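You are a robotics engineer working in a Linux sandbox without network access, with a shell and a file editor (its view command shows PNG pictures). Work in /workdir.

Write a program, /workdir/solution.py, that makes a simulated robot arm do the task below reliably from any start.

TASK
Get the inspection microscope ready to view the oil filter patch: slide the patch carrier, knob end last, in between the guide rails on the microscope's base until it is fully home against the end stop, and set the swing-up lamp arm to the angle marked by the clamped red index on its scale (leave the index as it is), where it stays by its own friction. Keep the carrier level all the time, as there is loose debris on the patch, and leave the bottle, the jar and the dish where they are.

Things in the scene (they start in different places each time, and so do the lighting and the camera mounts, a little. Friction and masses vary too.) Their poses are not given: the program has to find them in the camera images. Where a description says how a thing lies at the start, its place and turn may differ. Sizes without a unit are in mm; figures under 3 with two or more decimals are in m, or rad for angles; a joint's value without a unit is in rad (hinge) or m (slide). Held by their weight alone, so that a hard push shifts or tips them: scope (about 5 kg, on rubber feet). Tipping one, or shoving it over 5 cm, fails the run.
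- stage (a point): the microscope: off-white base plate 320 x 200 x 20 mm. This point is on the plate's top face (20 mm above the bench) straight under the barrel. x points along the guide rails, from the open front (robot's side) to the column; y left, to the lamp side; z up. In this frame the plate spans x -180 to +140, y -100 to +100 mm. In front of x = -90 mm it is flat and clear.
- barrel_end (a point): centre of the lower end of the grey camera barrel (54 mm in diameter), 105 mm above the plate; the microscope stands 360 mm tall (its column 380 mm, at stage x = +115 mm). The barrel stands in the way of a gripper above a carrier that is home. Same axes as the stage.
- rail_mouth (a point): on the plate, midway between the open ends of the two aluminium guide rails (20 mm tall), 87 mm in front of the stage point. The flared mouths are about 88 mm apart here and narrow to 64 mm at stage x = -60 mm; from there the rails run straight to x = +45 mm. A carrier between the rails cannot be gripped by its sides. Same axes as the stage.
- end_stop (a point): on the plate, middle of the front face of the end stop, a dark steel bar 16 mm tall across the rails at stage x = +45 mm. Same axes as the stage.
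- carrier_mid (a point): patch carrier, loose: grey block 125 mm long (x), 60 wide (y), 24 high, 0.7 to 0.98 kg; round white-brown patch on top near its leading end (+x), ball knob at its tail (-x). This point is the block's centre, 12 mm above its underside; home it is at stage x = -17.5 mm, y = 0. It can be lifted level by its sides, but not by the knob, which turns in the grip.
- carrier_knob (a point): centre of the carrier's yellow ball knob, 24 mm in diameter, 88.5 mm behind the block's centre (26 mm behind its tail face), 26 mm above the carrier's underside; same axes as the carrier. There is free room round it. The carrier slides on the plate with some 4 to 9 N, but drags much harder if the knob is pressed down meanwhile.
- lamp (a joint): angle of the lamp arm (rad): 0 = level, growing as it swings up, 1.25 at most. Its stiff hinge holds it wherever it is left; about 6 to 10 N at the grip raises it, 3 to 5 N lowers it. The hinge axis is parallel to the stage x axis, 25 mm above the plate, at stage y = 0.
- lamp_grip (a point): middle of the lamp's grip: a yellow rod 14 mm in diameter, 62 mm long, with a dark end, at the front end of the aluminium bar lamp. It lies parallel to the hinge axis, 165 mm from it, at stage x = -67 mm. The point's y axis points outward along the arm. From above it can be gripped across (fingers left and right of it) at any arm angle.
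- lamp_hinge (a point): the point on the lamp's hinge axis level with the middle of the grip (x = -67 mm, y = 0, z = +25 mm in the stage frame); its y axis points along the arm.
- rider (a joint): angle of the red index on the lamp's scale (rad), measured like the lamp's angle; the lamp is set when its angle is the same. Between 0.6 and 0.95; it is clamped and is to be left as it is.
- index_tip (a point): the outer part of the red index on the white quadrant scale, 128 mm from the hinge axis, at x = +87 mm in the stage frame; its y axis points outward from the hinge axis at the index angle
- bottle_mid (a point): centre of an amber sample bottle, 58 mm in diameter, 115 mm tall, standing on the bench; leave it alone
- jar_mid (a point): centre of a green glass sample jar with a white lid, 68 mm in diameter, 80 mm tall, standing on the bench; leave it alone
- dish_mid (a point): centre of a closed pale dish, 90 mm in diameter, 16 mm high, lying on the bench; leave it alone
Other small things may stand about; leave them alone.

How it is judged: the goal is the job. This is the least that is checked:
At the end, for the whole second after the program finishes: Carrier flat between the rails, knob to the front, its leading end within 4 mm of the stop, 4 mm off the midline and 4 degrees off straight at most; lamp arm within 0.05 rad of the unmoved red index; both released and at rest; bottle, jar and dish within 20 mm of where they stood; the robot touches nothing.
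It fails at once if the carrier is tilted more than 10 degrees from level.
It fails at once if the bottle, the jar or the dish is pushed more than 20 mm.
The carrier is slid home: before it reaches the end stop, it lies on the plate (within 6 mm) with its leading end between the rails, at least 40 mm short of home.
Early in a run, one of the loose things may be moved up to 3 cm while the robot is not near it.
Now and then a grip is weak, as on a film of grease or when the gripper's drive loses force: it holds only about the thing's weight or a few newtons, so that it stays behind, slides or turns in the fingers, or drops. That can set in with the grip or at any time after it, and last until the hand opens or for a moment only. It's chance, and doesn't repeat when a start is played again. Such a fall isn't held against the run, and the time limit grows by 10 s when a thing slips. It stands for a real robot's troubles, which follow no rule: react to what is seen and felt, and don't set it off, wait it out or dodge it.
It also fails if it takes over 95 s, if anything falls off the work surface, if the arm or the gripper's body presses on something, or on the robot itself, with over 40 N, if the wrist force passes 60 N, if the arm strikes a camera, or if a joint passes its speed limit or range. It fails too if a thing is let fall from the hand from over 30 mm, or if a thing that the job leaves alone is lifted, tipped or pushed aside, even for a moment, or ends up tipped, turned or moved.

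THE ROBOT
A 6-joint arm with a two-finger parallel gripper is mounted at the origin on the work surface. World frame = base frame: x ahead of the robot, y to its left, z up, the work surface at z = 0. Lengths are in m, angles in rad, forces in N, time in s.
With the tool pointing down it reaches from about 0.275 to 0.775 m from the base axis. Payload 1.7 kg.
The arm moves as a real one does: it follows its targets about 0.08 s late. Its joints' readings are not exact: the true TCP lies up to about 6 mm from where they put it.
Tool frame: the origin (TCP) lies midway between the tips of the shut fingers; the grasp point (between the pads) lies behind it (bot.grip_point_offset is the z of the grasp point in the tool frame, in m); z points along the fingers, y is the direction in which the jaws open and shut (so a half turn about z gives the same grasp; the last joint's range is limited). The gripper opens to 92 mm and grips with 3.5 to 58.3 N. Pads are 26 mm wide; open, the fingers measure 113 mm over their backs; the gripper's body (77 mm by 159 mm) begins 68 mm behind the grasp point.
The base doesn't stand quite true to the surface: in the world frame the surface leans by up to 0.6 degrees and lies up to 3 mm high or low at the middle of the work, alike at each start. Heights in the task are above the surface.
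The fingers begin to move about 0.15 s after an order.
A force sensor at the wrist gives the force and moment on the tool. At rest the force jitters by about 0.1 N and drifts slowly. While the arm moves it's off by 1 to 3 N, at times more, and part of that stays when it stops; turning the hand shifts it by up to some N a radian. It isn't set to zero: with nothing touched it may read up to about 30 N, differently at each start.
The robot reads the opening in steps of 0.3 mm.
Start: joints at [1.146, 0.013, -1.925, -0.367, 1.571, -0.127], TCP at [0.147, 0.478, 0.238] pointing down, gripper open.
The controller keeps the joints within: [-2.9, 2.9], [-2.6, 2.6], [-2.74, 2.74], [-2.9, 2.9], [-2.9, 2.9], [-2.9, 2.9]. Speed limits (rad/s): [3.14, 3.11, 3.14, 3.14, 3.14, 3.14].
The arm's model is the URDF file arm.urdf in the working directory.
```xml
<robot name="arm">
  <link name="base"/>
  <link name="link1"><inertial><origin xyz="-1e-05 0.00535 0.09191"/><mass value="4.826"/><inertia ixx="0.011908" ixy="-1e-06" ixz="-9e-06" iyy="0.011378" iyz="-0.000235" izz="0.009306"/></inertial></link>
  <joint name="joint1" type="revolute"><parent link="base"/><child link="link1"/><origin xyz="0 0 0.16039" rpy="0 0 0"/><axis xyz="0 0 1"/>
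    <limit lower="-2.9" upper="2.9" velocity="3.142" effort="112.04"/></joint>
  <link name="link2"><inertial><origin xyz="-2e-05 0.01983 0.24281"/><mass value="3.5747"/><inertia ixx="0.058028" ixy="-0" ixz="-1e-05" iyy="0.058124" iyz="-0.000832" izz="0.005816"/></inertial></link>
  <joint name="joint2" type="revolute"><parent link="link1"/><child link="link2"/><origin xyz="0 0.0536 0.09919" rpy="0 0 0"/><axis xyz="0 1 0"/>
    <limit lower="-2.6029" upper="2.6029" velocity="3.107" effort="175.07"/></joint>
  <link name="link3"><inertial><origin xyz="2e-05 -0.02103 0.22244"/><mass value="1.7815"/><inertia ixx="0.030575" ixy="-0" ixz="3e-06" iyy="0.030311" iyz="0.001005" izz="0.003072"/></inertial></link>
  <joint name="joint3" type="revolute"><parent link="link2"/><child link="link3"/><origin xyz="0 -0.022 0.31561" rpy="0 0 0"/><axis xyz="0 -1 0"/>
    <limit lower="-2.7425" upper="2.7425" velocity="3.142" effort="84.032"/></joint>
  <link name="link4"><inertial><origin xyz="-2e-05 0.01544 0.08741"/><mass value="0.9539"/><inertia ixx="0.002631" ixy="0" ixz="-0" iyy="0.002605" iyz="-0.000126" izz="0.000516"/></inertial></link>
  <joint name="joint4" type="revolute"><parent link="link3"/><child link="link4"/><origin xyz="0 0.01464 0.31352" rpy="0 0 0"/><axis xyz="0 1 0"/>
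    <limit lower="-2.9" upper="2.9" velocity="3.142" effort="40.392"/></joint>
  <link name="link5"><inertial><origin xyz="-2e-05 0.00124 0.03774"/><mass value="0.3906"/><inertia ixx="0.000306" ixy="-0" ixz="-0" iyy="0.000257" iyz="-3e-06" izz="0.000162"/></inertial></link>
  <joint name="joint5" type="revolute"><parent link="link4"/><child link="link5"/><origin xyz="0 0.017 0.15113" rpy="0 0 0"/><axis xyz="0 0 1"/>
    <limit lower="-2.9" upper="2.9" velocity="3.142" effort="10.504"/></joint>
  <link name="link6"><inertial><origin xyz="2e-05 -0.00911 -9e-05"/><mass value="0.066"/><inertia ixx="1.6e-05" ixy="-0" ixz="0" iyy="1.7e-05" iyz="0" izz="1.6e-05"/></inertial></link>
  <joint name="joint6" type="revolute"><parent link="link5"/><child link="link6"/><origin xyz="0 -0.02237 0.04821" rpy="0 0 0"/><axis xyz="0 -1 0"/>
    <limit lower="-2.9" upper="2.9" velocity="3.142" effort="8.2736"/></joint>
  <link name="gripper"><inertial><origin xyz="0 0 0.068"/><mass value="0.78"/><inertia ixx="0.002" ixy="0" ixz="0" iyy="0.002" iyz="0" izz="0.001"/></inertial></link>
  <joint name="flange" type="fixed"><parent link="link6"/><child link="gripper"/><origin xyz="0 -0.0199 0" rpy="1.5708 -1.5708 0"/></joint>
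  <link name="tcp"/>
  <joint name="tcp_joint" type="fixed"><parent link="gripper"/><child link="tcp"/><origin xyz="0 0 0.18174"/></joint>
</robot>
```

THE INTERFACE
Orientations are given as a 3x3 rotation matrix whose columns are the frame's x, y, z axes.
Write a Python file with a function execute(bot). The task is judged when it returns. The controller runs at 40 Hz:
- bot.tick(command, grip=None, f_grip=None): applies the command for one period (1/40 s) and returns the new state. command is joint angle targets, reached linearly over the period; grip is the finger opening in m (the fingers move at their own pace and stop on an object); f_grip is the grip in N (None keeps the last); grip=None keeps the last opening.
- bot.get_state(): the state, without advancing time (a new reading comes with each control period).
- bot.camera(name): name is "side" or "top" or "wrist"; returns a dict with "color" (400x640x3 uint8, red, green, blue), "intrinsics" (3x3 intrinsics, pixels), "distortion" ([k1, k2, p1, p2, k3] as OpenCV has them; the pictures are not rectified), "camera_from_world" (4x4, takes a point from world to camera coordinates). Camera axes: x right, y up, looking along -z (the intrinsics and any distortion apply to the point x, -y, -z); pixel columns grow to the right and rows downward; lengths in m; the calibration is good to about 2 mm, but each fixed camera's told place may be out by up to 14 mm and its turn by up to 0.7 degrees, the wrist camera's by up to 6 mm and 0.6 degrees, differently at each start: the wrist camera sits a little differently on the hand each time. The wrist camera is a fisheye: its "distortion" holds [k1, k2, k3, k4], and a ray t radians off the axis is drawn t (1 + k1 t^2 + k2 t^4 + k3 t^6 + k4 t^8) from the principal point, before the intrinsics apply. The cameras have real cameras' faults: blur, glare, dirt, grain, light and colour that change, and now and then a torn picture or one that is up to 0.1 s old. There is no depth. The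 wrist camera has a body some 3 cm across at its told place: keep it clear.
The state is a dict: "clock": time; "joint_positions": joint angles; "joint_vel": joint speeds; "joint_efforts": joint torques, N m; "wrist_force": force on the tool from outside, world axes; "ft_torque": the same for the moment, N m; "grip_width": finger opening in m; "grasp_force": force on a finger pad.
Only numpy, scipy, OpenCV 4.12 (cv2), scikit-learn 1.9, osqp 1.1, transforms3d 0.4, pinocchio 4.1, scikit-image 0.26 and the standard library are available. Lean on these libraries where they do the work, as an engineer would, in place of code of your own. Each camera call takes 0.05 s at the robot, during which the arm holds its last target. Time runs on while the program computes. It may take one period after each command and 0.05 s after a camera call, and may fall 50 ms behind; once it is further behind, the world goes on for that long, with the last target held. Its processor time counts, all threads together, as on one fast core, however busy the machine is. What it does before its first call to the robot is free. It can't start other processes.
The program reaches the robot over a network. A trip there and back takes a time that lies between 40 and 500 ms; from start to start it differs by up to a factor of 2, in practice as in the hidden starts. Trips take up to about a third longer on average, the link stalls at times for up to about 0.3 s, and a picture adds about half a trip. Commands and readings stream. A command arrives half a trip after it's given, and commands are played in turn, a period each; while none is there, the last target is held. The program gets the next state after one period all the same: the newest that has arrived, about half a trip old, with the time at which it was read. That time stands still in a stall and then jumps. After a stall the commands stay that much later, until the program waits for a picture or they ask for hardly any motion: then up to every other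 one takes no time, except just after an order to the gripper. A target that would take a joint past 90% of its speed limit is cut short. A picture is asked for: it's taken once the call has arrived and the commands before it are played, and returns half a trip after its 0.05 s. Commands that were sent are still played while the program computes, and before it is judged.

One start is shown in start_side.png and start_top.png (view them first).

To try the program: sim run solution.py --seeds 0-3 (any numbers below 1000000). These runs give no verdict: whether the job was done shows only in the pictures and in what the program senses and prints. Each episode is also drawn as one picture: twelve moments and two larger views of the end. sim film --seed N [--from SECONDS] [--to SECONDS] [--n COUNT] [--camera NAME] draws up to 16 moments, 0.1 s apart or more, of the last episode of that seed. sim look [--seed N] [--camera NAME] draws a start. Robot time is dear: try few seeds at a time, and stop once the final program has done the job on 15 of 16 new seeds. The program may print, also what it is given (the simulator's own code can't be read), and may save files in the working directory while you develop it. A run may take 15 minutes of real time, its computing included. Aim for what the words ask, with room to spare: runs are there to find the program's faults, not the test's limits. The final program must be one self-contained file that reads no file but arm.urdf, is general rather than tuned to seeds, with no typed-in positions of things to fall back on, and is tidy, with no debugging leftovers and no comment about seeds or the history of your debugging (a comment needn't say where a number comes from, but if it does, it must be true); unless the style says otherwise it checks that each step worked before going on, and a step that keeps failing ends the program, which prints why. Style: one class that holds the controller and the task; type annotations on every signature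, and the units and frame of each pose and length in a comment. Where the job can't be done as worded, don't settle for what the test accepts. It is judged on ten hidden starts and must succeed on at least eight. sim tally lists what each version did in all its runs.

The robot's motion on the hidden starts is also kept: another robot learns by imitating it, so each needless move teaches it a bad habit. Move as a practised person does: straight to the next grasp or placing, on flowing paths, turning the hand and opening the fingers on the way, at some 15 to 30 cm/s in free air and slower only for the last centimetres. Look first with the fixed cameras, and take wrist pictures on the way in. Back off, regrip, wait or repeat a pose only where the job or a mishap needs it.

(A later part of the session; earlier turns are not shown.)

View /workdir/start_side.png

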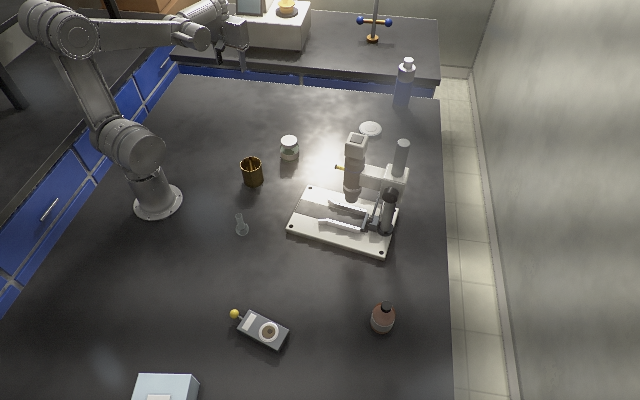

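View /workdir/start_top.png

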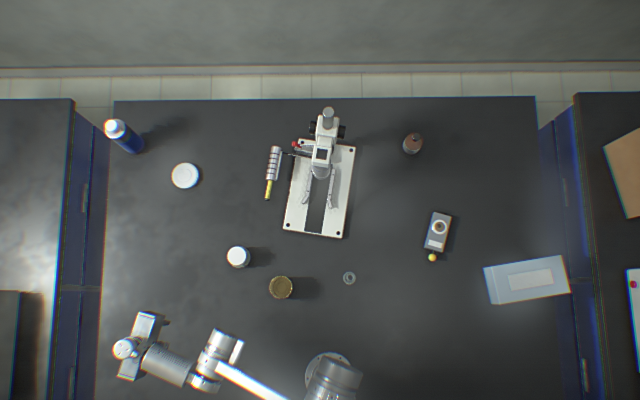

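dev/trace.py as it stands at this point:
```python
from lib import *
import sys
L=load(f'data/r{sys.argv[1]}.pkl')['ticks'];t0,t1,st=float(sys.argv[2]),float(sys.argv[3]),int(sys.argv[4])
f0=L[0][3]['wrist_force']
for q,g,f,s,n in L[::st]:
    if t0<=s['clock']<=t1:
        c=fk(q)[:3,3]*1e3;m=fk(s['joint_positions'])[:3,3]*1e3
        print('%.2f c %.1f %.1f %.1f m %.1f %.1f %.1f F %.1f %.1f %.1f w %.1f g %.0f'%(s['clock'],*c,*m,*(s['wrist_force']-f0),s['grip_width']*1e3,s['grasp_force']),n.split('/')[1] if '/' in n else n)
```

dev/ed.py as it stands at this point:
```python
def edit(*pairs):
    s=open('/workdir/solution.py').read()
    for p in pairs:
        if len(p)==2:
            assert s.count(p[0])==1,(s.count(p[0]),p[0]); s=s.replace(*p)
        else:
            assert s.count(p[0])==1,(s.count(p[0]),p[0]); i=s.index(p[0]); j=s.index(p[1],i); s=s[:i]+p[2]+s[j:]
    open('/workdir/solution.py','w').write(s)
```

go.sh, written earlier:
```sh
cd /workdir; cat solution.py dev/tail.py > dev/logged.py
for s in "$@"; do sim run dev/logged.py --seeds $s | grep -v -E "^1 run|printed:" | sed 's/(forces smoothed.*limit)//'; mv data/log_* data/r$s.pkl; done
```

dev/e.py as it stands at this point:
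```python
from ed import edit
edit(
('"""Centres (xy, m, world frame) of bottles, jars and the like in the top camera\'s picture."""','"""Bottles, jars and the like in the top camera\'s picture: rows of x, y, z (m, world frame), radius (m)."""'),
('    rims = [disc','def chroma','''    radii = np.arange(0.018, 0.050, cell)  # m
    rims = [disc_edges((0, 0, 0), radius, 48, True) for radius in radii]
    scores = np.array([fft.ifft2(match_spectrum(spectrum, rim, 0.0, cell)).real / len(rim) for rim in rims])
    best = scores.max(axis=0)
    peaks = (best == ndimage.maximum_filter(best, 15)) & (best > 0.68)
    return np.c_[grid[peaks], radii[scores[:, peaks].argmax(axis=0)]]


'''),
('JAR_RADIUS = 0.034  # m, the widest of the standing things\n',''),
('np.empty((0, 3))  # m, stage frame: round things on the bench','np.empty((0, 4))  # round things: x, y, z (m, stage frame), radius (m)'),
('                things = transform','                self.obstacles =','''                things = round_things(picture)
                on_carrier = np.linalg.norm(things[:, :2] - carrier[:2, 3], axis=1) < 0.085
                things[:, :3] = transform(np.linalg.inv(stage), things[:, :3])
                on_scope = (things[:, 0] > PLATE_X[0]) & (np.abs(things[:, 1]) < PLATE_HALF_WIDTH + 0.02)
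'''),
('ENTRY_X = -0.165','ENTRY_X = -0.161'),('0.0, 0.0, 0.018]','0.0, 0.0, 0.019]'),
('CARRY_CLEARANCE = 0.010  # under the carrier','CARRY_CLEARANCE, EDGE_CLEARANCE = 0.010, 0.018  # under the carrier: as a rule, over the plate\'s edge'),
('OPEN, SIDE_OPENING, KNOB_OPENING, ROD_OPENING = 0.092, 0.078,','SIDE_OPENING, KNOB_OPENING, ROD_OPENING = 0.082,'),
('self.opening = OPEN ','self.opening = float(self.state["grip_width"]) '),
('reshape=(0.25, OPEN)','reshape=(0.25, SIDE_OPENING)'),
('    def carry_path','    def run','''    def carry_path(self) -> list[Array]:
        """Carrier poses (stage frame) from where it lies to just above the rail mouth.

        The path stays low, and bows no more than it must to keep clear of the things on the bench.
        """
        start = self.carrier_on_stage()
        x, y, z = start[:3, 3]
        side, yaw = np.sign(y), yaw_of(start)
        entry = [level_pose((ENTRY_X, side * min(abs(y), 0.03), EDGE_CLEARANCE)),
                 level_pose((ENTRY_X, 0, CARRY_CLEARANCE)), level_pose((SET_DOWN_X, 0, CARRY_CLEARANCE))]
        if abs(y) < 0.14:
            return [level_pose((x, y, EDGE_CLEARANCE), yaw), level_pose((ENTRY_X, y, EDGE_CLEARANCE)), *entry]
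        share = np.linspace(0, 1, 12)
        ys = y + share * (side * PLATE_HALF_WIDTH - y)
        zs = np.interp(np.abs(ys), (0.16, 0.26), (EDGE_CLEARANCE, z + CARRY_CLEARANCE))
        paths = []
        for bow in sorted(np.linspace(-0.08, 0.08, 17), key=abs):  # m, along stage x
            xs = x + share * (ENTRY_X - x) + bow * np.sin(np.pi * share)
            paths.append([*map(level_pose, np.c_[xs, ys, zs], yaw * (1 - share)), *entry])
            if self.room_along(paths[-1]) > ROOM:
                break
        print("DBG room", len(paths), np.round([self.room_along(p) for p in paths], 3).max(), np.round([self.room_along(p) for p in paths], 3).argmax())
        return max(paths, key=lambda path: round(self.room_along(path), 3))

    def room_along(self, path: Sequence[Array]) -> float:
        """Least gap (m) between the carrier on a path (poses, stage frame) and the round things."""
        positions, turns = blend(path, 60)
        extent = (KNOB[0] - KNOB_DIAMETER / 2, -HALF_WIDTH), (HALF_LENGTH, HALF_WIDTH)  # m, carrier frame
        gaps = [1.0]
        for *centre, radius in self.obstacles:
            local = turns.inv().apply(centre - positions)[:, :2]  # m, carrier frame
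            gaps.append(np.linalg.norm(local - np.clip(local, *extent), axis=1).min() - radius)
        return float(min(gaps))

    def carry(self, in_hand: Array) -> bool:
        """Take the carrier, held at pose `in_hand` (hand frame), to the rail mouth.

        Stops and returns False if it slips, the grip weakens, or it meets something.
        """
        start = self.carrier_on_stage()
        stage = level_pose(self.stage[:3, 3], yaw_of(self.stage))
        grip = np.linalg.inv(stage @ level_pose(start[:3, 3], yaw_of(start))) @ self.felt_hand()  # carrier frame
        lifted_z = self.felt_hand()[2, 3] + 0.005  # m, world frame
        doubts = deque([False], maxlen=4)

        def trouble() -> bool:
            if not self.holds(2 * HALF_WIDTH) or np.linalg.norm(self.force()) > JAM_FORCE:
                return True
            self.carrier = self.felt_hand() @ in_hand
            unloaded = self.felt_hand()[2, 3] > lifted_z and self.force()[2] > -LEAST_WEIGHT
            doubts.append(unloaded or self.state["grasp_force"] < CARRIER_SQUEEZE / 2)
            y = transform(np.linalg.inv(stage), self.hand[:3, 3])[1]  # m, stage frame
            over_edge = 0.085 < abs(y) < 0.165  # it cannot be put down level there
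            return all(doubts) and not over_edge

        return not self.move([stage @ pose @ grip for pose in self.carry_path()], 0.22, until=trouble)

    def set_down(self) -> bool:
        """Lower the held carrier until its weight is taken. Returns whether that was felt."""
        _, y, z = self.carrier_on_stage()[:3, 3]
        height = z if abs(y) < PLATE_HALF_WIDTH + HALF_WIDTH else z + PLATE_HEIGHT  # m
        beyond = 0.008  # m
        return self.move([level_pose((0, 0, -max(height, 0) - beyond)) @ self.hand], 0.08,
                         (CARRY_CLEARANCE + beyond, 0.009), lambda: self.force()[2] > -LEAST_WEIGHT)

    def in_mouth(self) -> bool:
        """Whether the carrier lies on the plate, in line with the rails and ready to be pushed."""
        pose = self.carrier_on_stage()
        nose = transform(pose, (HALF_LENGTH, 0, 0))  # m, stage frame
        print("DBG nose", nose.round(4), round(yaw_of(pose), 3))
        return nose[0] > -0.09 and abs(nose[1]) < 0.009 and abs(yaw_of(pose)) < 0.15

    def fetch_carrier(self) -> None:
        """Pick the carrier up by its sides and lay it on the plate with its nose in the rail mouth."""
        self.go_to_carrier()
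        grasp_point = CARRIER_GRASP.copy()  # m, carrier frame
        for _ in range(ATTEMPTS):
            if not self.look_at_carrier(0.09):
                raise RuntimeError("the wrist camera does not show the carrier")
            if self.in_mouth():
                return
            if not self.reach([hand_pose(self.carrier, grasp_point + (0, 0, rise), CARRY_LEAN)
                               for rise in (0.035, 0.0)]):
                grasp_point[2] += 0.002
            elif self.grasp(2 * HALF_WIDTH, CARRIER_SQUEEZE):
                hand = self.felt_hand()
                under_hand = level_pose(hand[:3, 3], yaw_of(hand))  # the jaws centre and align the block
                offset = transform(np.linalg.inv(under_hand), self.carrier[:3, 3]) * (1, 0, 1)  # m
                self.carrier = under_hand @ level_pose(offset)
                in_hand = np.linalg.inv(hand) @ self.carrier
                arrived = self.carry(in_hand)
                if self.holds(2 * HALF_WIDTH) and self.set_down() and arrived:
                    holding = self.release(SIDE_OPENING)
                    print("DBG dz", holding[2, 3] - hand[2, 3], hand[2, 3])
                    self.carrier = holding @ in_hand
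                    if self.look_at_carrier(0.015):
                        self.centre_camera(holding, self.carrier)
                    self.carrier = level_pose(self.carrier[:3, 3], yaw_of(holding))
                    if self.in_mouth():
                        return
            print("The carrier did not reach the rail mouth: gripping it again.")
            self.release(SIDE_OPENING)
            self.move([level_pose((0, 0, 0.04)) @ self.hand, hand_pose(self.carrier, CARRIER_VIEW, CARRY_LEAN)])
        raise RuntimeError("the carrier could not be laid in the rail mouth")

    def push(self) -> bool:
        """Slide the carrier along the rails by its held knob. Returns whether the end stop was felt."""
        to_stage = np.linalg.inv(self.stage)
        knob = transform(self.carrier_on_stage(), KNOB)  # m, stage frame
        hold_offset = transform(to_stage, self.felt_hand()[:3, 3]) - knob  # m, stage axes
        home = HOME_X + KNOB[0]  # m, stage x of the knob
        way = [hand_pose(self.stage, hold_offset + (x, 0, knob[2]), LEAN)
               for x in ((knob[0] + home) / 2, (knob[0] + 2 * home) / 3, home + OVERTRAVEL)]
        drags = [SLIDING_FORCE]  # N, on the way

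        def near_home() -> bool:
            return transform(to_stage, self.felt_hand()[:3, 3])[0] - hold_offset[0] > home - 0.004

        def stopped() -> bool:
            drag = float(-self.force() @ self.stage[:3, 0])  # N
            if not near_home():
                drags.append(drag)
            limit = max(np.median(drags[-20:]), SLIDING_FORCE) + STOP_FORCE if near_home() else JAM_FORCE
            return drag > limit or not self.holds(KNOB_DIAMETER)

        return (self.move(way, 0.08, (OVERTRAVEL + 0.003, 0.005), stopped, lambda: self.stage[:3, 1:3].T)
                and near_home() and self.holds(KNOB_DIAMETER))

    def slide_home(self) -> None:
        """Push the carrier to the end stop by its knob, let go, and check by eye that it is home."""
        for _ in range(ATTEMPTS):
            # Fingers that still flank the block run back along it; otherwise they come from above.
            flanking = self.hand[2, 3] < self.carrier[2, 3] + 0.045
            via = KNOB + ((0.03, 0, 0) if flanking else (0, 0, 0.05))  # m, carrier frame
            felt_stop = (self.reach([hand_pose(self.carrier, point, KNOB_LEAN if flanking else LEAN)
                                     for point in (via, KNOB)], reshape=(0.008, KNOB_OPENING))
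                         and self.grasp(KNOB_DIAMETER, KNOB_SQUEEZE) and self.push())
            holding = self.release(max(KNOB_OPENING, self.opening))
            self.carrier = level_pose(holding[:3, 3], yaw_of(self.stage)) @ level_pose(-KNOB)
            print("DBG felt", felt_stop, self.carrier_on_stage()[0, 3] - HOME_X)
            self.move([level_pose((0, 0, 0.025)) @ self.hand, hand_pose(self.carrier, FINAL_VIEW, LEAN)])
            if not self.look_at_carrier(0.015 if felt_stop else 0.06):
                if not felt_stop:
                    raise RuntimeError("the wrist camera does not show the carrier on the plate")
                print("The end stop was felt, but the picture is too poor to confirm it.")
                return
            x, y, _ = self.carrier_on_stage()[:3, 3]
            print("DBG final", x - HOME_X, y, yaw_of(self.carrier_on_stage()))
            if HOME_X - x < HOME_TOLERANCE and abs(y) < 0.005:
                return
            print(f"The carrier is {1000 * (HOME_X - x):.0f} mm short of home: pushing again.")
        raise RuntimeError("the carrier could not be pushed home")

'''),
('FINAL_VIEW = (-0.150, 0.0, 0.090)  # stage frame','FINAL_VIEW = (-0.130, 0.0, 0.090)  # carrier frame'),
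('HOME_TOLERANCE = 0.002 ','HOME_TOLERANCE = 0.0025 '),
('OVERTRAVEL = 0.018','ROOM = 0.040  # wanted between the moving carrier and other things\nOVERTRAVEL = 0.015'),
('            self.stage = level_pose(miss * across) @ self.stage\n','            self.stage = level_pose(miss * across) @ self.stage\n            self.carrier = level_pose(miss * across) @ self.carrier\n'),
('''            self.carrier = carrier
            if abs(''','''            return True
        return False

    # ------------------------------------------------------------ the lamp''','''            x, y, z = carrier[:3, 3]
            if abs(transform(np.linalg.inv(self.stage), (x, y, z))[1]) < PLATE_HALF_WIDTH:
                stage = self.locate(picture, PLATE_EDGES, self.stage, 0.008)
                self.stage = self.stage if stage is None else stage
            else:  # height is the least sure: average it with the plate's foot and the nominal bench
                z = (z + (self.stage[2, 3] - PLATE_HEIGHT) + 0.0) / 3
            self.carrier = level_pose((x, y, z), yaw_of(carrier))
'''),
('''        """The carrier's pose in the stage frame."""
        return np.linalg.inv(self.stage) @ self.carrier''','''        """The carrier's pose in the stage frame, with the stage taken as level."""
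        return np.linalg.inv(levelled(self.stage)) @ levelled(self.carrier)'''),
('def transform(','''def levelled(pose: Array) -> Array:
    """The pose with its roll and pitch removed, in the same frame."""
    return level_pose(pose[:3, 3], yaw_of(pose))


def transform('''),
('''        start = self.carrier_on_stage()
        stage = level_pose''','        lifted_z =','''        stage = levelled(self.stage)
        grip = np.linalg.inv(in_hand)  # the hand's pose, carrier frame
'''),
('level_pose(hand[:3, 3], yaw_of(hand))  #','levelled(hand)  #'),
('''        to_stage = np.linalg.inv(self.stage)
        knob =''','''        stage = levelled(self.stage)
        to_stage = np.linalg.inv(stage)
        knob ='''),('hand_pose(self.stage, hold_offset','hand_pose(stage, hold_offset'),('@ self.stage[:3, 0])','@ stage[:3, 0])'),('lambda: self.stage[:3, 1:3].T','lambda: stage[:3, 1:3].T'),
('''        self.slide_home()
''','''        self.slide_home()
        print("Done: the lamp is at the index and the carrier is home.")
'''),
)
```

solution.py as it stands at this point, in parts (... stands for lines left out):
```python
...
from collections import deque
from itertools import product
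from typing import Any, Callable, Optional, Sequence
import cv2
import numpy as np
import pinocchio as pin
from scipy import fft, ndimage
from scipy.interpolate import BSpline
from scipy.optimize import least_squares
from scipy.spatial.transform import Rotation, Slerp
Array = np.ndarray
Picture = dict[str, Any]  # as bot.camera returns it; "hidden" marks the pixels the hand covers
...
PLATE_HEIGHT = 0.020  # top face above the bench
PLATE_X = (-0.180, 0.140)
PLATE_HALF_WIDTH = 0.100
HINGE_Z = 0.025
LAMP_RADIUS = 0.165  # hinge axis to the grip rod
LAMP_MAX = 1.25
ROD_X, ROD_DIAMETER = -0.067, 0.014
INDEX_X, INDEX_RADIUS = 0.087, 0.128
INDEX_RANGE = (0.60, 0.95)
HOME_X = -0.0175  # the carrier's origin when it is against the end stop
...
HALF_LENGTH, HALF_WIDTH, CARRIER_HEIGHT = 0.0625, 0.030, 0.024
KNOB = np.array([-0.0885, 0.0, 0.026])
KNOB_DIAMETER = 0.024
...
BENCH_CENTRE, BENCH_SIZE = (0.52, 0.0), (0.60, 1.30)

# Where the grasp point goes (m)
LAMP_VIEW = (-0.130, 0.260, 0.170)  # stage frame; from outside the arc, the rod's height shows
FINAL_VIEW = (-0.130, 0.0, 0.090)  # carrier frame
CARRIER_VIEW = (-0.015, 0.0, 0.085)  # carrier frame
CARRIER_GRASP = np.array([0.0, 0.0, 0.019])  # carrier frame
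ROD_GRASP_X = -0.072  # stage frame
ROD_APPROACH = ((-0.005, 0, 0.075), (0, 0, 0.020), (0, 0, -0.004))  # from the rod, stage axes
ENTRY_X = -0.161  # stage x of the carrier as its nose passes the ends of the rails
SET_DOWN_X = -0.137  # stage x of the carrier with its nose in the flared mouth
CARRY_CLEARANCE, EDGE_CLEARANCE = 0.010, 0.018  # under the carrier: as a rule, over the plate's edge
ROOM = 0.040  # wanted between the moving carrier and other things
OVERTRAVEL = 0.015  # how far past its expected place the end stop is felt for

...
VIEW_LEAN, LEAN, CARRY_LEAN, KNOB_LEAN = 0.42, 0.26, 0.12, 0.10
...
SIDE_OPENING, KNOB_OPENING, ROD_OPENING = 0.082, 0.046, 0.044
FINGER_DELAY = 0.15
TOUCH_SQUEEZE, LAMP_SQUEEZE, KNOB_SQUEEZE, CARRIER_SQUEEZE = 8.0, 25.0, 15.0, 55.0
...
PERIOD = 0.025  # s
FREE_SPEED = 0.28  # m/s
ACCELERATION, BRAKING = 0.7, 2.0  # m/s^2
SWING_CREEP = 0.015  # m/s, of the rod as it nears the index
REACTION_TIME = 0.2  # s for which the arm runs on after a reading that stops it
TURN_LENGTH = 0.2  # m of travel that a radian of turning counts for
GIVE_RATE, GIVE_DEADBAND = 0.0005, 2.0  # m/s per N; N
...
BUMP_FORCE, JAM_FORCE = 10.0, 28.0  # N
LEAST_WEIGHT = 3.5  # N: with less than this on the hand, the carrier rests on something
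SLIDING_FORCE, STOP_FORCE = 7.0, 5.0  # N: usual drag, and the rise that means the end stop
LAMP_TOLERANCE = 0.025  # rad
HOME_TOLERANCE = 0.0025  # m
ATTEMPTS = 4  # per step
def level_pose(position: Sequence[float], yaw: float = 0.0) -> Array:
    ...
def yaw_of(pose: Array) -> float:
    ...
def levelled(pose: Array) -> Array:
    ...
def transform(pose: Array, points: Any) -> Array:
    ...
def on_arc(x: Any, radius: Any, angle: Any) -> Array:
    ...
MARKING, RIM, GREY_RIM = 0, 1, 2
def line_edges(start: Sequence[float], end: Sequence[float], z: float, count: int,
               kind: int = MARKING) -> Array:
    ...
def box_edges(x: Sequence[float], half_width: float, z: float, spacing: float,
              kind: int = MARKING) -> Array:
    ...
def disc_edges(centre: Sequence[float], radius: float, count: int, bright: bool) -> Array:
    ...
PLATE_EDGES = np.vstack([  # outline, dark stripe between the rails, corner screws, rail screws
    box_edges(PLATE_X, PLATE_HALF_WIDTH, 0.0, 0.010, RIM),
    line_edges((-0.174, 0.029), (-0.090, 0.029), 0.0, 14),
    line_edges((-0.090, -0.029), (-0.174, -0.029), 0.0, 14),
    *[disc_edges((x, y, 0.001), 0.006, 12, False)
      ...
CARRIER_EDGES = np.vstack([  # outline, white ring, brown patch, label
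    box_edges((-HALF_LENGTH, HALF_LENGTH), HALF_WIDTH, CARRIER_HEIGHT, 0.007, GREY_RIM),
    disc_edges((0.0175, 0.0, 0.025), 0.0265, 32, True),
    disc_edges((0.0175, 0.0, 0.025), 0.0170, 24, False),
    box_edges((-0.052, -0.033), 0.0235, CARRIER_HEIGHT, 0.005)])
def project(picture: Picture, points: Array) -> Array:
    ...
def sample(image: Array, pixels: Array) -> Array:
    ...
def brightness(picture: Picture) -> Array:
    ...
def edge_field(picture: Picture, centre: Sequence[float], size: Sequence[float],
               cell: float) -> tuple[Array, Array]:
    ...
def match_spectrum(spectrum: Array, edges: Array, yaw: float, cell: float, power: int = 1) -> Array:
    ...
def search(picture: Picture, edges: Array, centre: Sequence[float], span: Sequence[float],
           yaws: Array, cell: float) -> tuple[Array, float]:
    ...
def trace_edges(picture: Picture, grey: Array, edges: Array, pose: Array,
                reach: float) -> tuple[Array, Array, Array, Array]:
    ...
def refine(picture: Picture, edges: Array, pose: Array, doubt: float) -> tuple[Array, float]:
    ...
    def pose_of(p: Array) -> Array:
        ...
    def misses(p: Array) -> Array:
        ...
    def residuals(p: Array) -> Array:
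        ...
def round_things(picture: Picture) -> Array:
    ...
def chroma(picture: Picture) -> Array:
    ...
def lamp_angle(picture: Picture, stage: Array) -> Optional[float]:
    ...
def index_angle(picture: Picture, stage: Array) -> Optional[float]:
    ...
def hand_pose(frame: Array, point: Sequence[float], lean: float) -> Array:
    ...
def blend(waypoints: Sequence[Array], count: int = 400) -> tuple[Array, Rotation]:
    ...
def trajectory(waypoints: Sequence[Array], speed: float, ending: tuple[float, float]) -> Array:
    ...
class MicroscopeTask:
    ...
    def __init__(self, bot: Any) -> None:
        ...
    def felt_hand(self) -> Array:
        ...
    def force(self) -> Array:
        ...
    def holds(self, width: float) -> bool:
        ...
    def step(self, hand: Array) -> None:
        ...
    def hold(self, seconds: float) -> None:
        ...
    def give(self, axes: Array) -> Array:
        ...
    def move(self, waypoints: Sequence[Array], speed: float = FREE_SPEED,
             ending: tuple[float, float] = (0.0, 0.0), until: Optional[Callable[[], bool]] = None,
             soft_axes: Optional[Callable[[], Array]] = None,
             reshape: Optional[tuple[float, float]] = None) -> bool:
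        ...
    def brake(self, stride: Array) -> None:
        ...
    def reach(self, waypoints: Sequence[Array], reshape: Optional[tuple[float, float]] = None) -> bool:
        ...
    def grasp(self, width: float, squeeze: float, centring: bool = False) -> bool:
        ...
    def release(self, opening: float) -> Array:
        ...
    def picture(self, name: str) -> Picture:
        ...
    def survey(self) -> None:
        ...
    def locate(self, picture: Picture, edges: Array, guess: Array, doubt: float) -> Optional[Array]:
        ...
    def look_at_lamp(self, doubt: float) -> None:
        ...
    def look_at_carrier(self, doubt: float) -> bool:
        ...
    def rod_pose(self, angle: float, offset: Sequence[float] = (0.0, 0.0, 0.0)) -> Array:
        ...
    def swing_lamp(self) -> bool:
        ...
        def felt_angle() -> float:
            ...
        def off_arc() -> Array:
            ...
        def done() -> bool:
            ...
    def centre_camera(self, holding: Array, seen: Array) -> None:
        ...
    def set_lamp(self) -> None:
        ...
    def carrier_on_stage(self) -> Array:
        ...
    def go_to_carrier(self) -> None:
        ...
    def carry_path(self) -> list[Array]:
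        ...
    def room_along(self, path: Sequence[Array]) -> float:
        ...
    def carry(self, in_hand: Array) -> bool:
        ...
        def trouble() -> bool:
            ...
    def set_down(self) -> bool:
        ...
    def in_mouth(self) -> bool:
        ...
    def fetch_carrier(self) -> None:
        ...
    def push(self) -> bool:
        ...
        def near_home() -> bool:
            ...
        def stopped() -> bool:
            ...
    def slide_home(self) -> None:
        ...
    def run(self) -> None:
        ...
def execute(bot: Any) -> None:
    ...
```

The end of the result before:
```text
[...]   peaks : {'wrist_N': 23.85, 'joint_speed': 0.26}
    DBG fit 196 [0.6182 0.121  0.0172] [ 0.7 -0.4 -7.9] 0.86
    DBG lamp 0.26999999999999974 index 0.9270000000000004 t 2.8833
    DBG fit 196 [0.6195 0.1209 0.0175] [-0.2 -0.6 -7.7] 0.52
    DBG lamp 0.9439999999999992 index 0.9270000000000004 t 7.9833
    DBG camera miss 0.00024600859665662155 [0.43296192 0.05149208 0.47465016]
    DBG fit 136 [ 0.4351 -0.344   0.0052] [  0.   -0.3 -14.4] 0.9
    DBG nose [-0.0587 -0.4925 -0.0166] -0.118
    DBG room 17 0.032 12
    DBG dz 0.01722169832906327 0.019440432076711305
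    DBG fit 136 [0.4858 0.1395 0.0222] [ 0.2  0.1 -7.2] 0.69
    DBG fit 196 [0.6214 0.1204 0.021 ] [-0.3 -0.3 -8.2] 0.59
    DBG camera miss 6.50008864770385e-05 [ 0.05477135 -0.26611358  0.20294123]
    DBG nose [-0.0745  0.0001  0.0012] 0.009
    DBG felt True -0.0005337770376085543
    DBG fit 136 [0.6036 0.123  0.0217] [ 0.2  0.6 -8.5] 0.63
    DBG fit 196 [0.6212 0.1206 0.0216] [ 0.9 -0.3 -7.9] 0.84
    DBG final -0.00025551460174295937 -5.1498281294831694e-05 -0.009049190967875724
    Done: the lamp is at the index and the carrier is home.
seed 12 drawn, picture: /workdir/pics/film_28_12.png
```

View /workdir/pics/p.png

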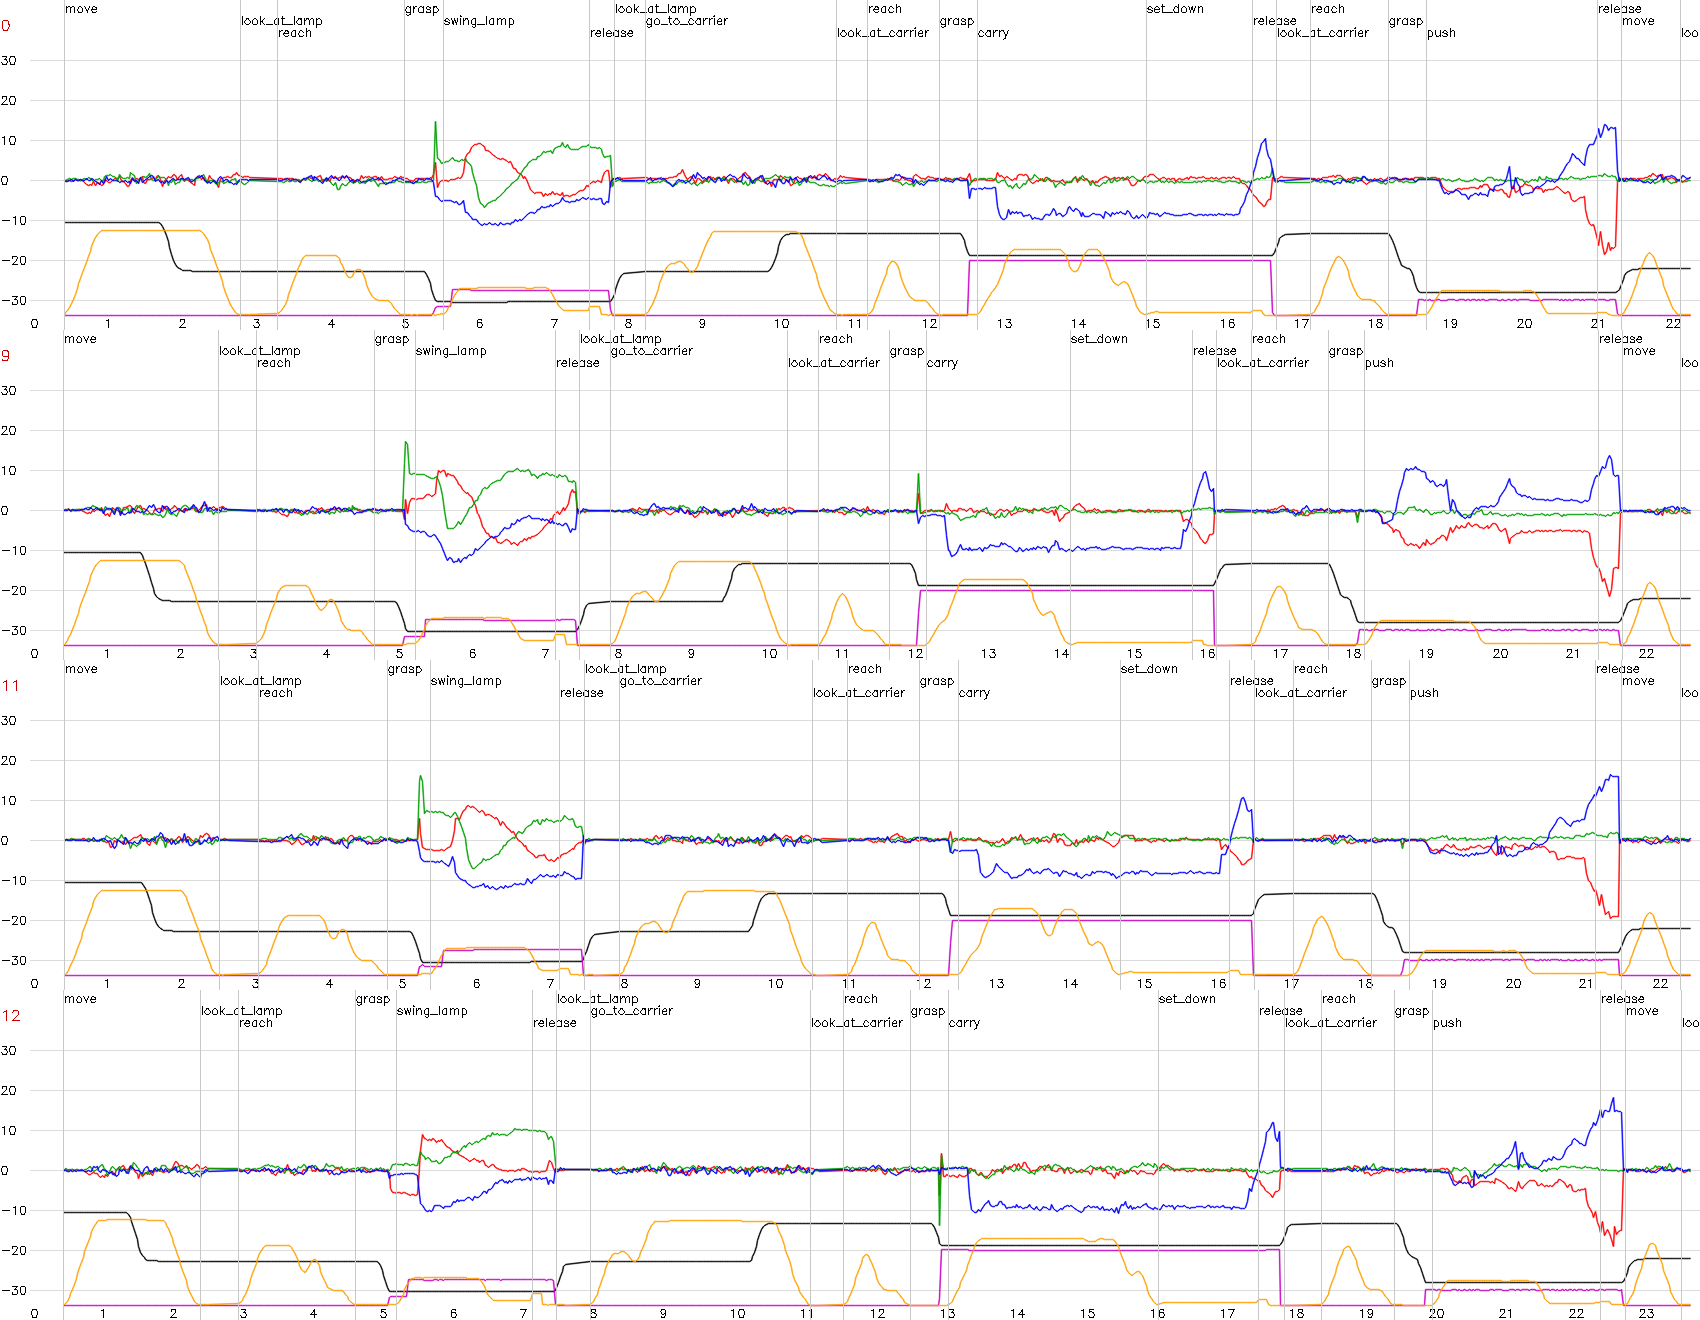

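View /workdir/pics/film_28_12.png

```bash
cd /workdir; python dev/trace.py 11 18.5 21.6 8; cat > dev/e.py <<'E'
from ed import edit
edit(
('        paths = []\n','    def room_along','''
        def bowed(bow: float) -> list[Array]:
            xs = x + share * (ENTRY_X - x) + bow * np.sin(np.pi * share)
            return [*map(level_pose, np.c_[xs, ys, zs], yaw * (1 - share)), *entry]

        bows = np.linspace(-0.075, 0.075, 11)  # m, along stage x
        return bowed(max(bows, key=lambda bow: min(self.room_along(bowed(bow)), ROOM) - 0.15 * abs(bow)))

'''),
('level_pose((SET_DOWN_X, 0, CARRY_CLEARANCE))','level_pose((SET_DOWN_X, 0, 0.006))'),
('((-0.005, 0, 0.075), (0, 0, 0.020), (0, 0, -0.004))','((0, 0, 0.090), (0, 0, 0.010), (0, 0, -0.004))'),
)
E
python dev/e.py; bash dev/go.sh 2 4 5 6 7 8 | cut -c1-110 | grep -v -E "DBG (fit|camera)"
```

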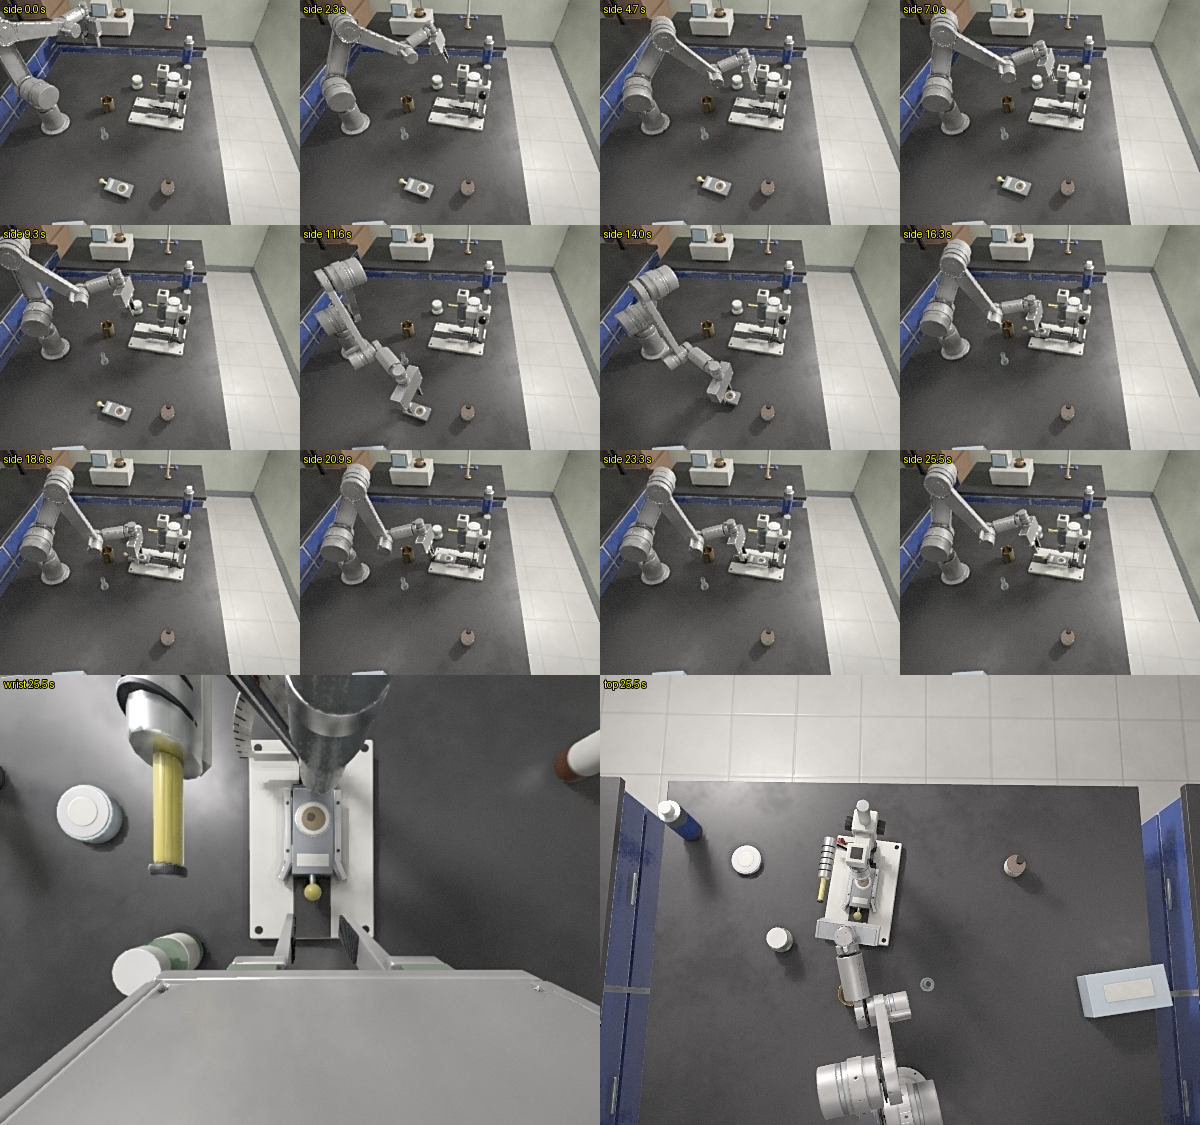

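```text
18.66 c 428.9 56.5 29.4 m 428.6 56.4 29.2 F -0.1 0.2 -0.3 w 22.9 g 15 grasp
18.86 c 433.8 55.5 29.4 m 428.6 56.4 29.2 F -0.1 0.3 -0.1 w 22.9 g 15 push
19.06 c 449.6 52.4 29.4 m 430.3 56.2 30.3 F -2.4 0.4 -3.4 w 22.9 g 15 push
19.26 c 465.7 49.2 29.4 m 445.6 54.6 30.2 F -1.9 0.2 -3.4 w 22.9 g 15 push
19.46 c 481.8 46.0 29.3 m 461.4 51.9 29.3 F -2.5 0.5 -3.7 w 22.9 g 15 push
19.66 c 497.8 42.8 29.1 m 477.9 47.6 29.3 F -1.4 0.2 -3.4 w 22.9 g 15 push
19.86 c 513.5 39.7 29.0 m 494.1 43.8 29.2 F -3.5 0.4 -0.5 w 22.9 g 15 push
20.06 c 529.2 36.5 29.0 m 510.1 40.3 29.5 F -1.8 0.1 -3.7 w 22.9 g 15 push
20.26 c 543.1 33.7 28.9 m 525.8 37.0 29.6 F -1.6 0.7 -2.5 w 22.9 g 15 push
20.46 c 545.5 33.3 28.8 m 541.2 34.1 29.6 F -1.5 0.7 -1.4 w 22.9 g 15 push
20.66 c 546.4 33.1 28.8 m 545.9 33.2 29.5 F -2.8 0.6 3.3 w 22.9 g 15 push
20.86 c 547.4 32.9 29.1 m 546.4 33.2 29.5 F -4.2 0.6 3.9 w 22.9 g 15 push
21.06 c 548.4 32.7 29.3 m 547.4 33.0 29.5 F -4.4 0.9 5.1 w 22.9 g 15 push
21.26 c 548.8 32.6 29.6 m 547.8 32.9 29.4 F -14.1 1.0 12.1 w 22.9 g 15 release
21.46 c 548.1 32.8 29.5 m 548.1 32.9 29.3 F -19.1 1.6 15.9 w 22.9 g 15 release
seed 2: ran (24.42 s, 0.42 s of it while the program computed)
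  peaks : {'wrist_N': 24.92, 'joint_speed': 0.27}
    DBG lamp 0.15599999999999986 index 0.9120000000000004 t 2.95
    DBG lamp 0.9119999999999991 index 0.9120000000000004 t 7.8417
    DBG nose [ 0.0475 -0.4673 -0.0167] -0.404
    DBG dz 0.016870600397619305 0.016558788376793886
    DBG nose [-0.0749 -0.0004  0.0001] 0.003
    DBG felt True -0.0006280317229430815
    DBG final 0.00020546754810639445 -0.000513591003611813 -0.015351704234807119
    Done: the lamp is at the index and the carrier is home.
seed 2 drawn, picture: /workdir/pics/film_29_2.png
seed 4: ran (24.68 s, 0.33 s of it while the program computed)
  peaks : {'wrist_N': 29.28, 'joint_speed': 0.26}
    DBG lamp 0.26999999999999974 index 0.8350000000000003 t 2.9417
    DBG lamp 0.8319999999999993 index 0.8350000000000003 t 7.75
    DBG nose [-0.0151 -0.5452 -0.0179] -0.151
    DBG dz 0.016849133847468264 0.015493891184703927
    DBG nose [-0.0785 -0.0002 -0.0006] -0.001
    DBG felt True -0.00318175146040707
    DBG final -1.2700562331449672e-05 0.00045458291979622034 -0.004590135908558017
    Done: the lamp is at the index and the carrier is home.
seed 4 drawn, picture: /workdir/pics/film_30_4.png
seed 5: ran (24.71 s, 0.36 s of it while the program computed)
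  peaks : {'wrist_N': 23.05, 'joint_speed': 0.24}
    DBG lamp 0.0959999999999999 index 0.9090000000000004 t 3.1
    DBG lamp 0.9139999999999991 index 0.9090000000000004 t 8.425
    DBG nose [-0.1123 -0.4121 -0.0172] -0.369
    DBG dz 0.01817833497924122 0.016516189736821577
    DBG nose [-0.0744 -0.0003 -0.0013] 0.007
    DBG felt True 0.0001713970996945341
    DBG final -0.00047458517027305913 -0.0003938119466421752 -0.017474931918634355
    Done: the lamp is at the index and the carrier is home.
seed 5 drawn, picture: /workdir/pics/film_31_5.png
seed 6: ran (23.64 s, 0.35 s of it while the program computed)
  peaks : {'wrist_N': 21.29, 'joint_speed': 0.25}
    DBG lamp 0.051999999999999935 index 0.6710000000000002 t 2.8917
    DBG lamp 0.6799999999999994 index 0.6710000000000002 t 7.5
    DBG nose [-0.0313 -0.4216 -0.0173] -0.165
    DBG dz 0.017396413762512178 0.019357558388809988
    DBG nose [-0.0747 -0.0013  0.0002] 0.011
    DBG felt True -0.0004381402949519969
    DBG final -0.0010690599682585261 0.0007278529744393081 0.004269532184878406
    Done: the lamp is at the index and the carrier is home.
seed 6 drawn, picture: /workdir/pics/film_32_6.png
seed 7: ran (25.27 s, 0.35 s of it while the program computed)
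  peaks : {'wrist_N': 23.81, 'joint_speed': 0.29}
    DBG lamp 0.06799999999999992 index 0.8150000000000003 t 3.2083
    DBG lamp 0.8159999999999993 index 0.8150000000000003 t 8.475
    DBG nose [-0.0672 -0.3777 -0.0177] 0.434
    DBG dz 0.017914986832311616 0.018806913724518565
    DBG nose [-0.0745 -0.0016  0.0009] 0.003
    DBG felt True -0.0005851196604715475
    DBG final -2.115744001258968e-05 -0.0006153497948271636 -0.012539709274528268
    Done: the lamp is at the index and the carrier is home.
seed 7 drawn, picture: /workdir/pics/film_33_7.png
seed 8: ran (25.0 s, 0.35 s of it while the program computed)
  peaks : {'wrist_N': 23.0, 'joint_speed': 0.26}
    DBG lamp 0.06799999999999992 index 0.7340000000000002 t 2.9417
    DBG lamp 0.7259999999999993 index 0.7340000000000002 t 7.925
    DBG nose [-0.097  -0.4232 -0.0184] -0.237
    DBG dz 0.01738481895908698 0.019050131607018253
    DBG nose [-0.0747 -0.0007  0.0007] 0.005
    DBG felt True 0.0003135904558782404
    DBG final -0.00018073332824182498 -0.0004065561662188877 -0.0059948845934986485
    Done: the lamp is at the index and the carrier is home.
seed 8 drawn, picture: /workdir/pics/film_34_8.png
```

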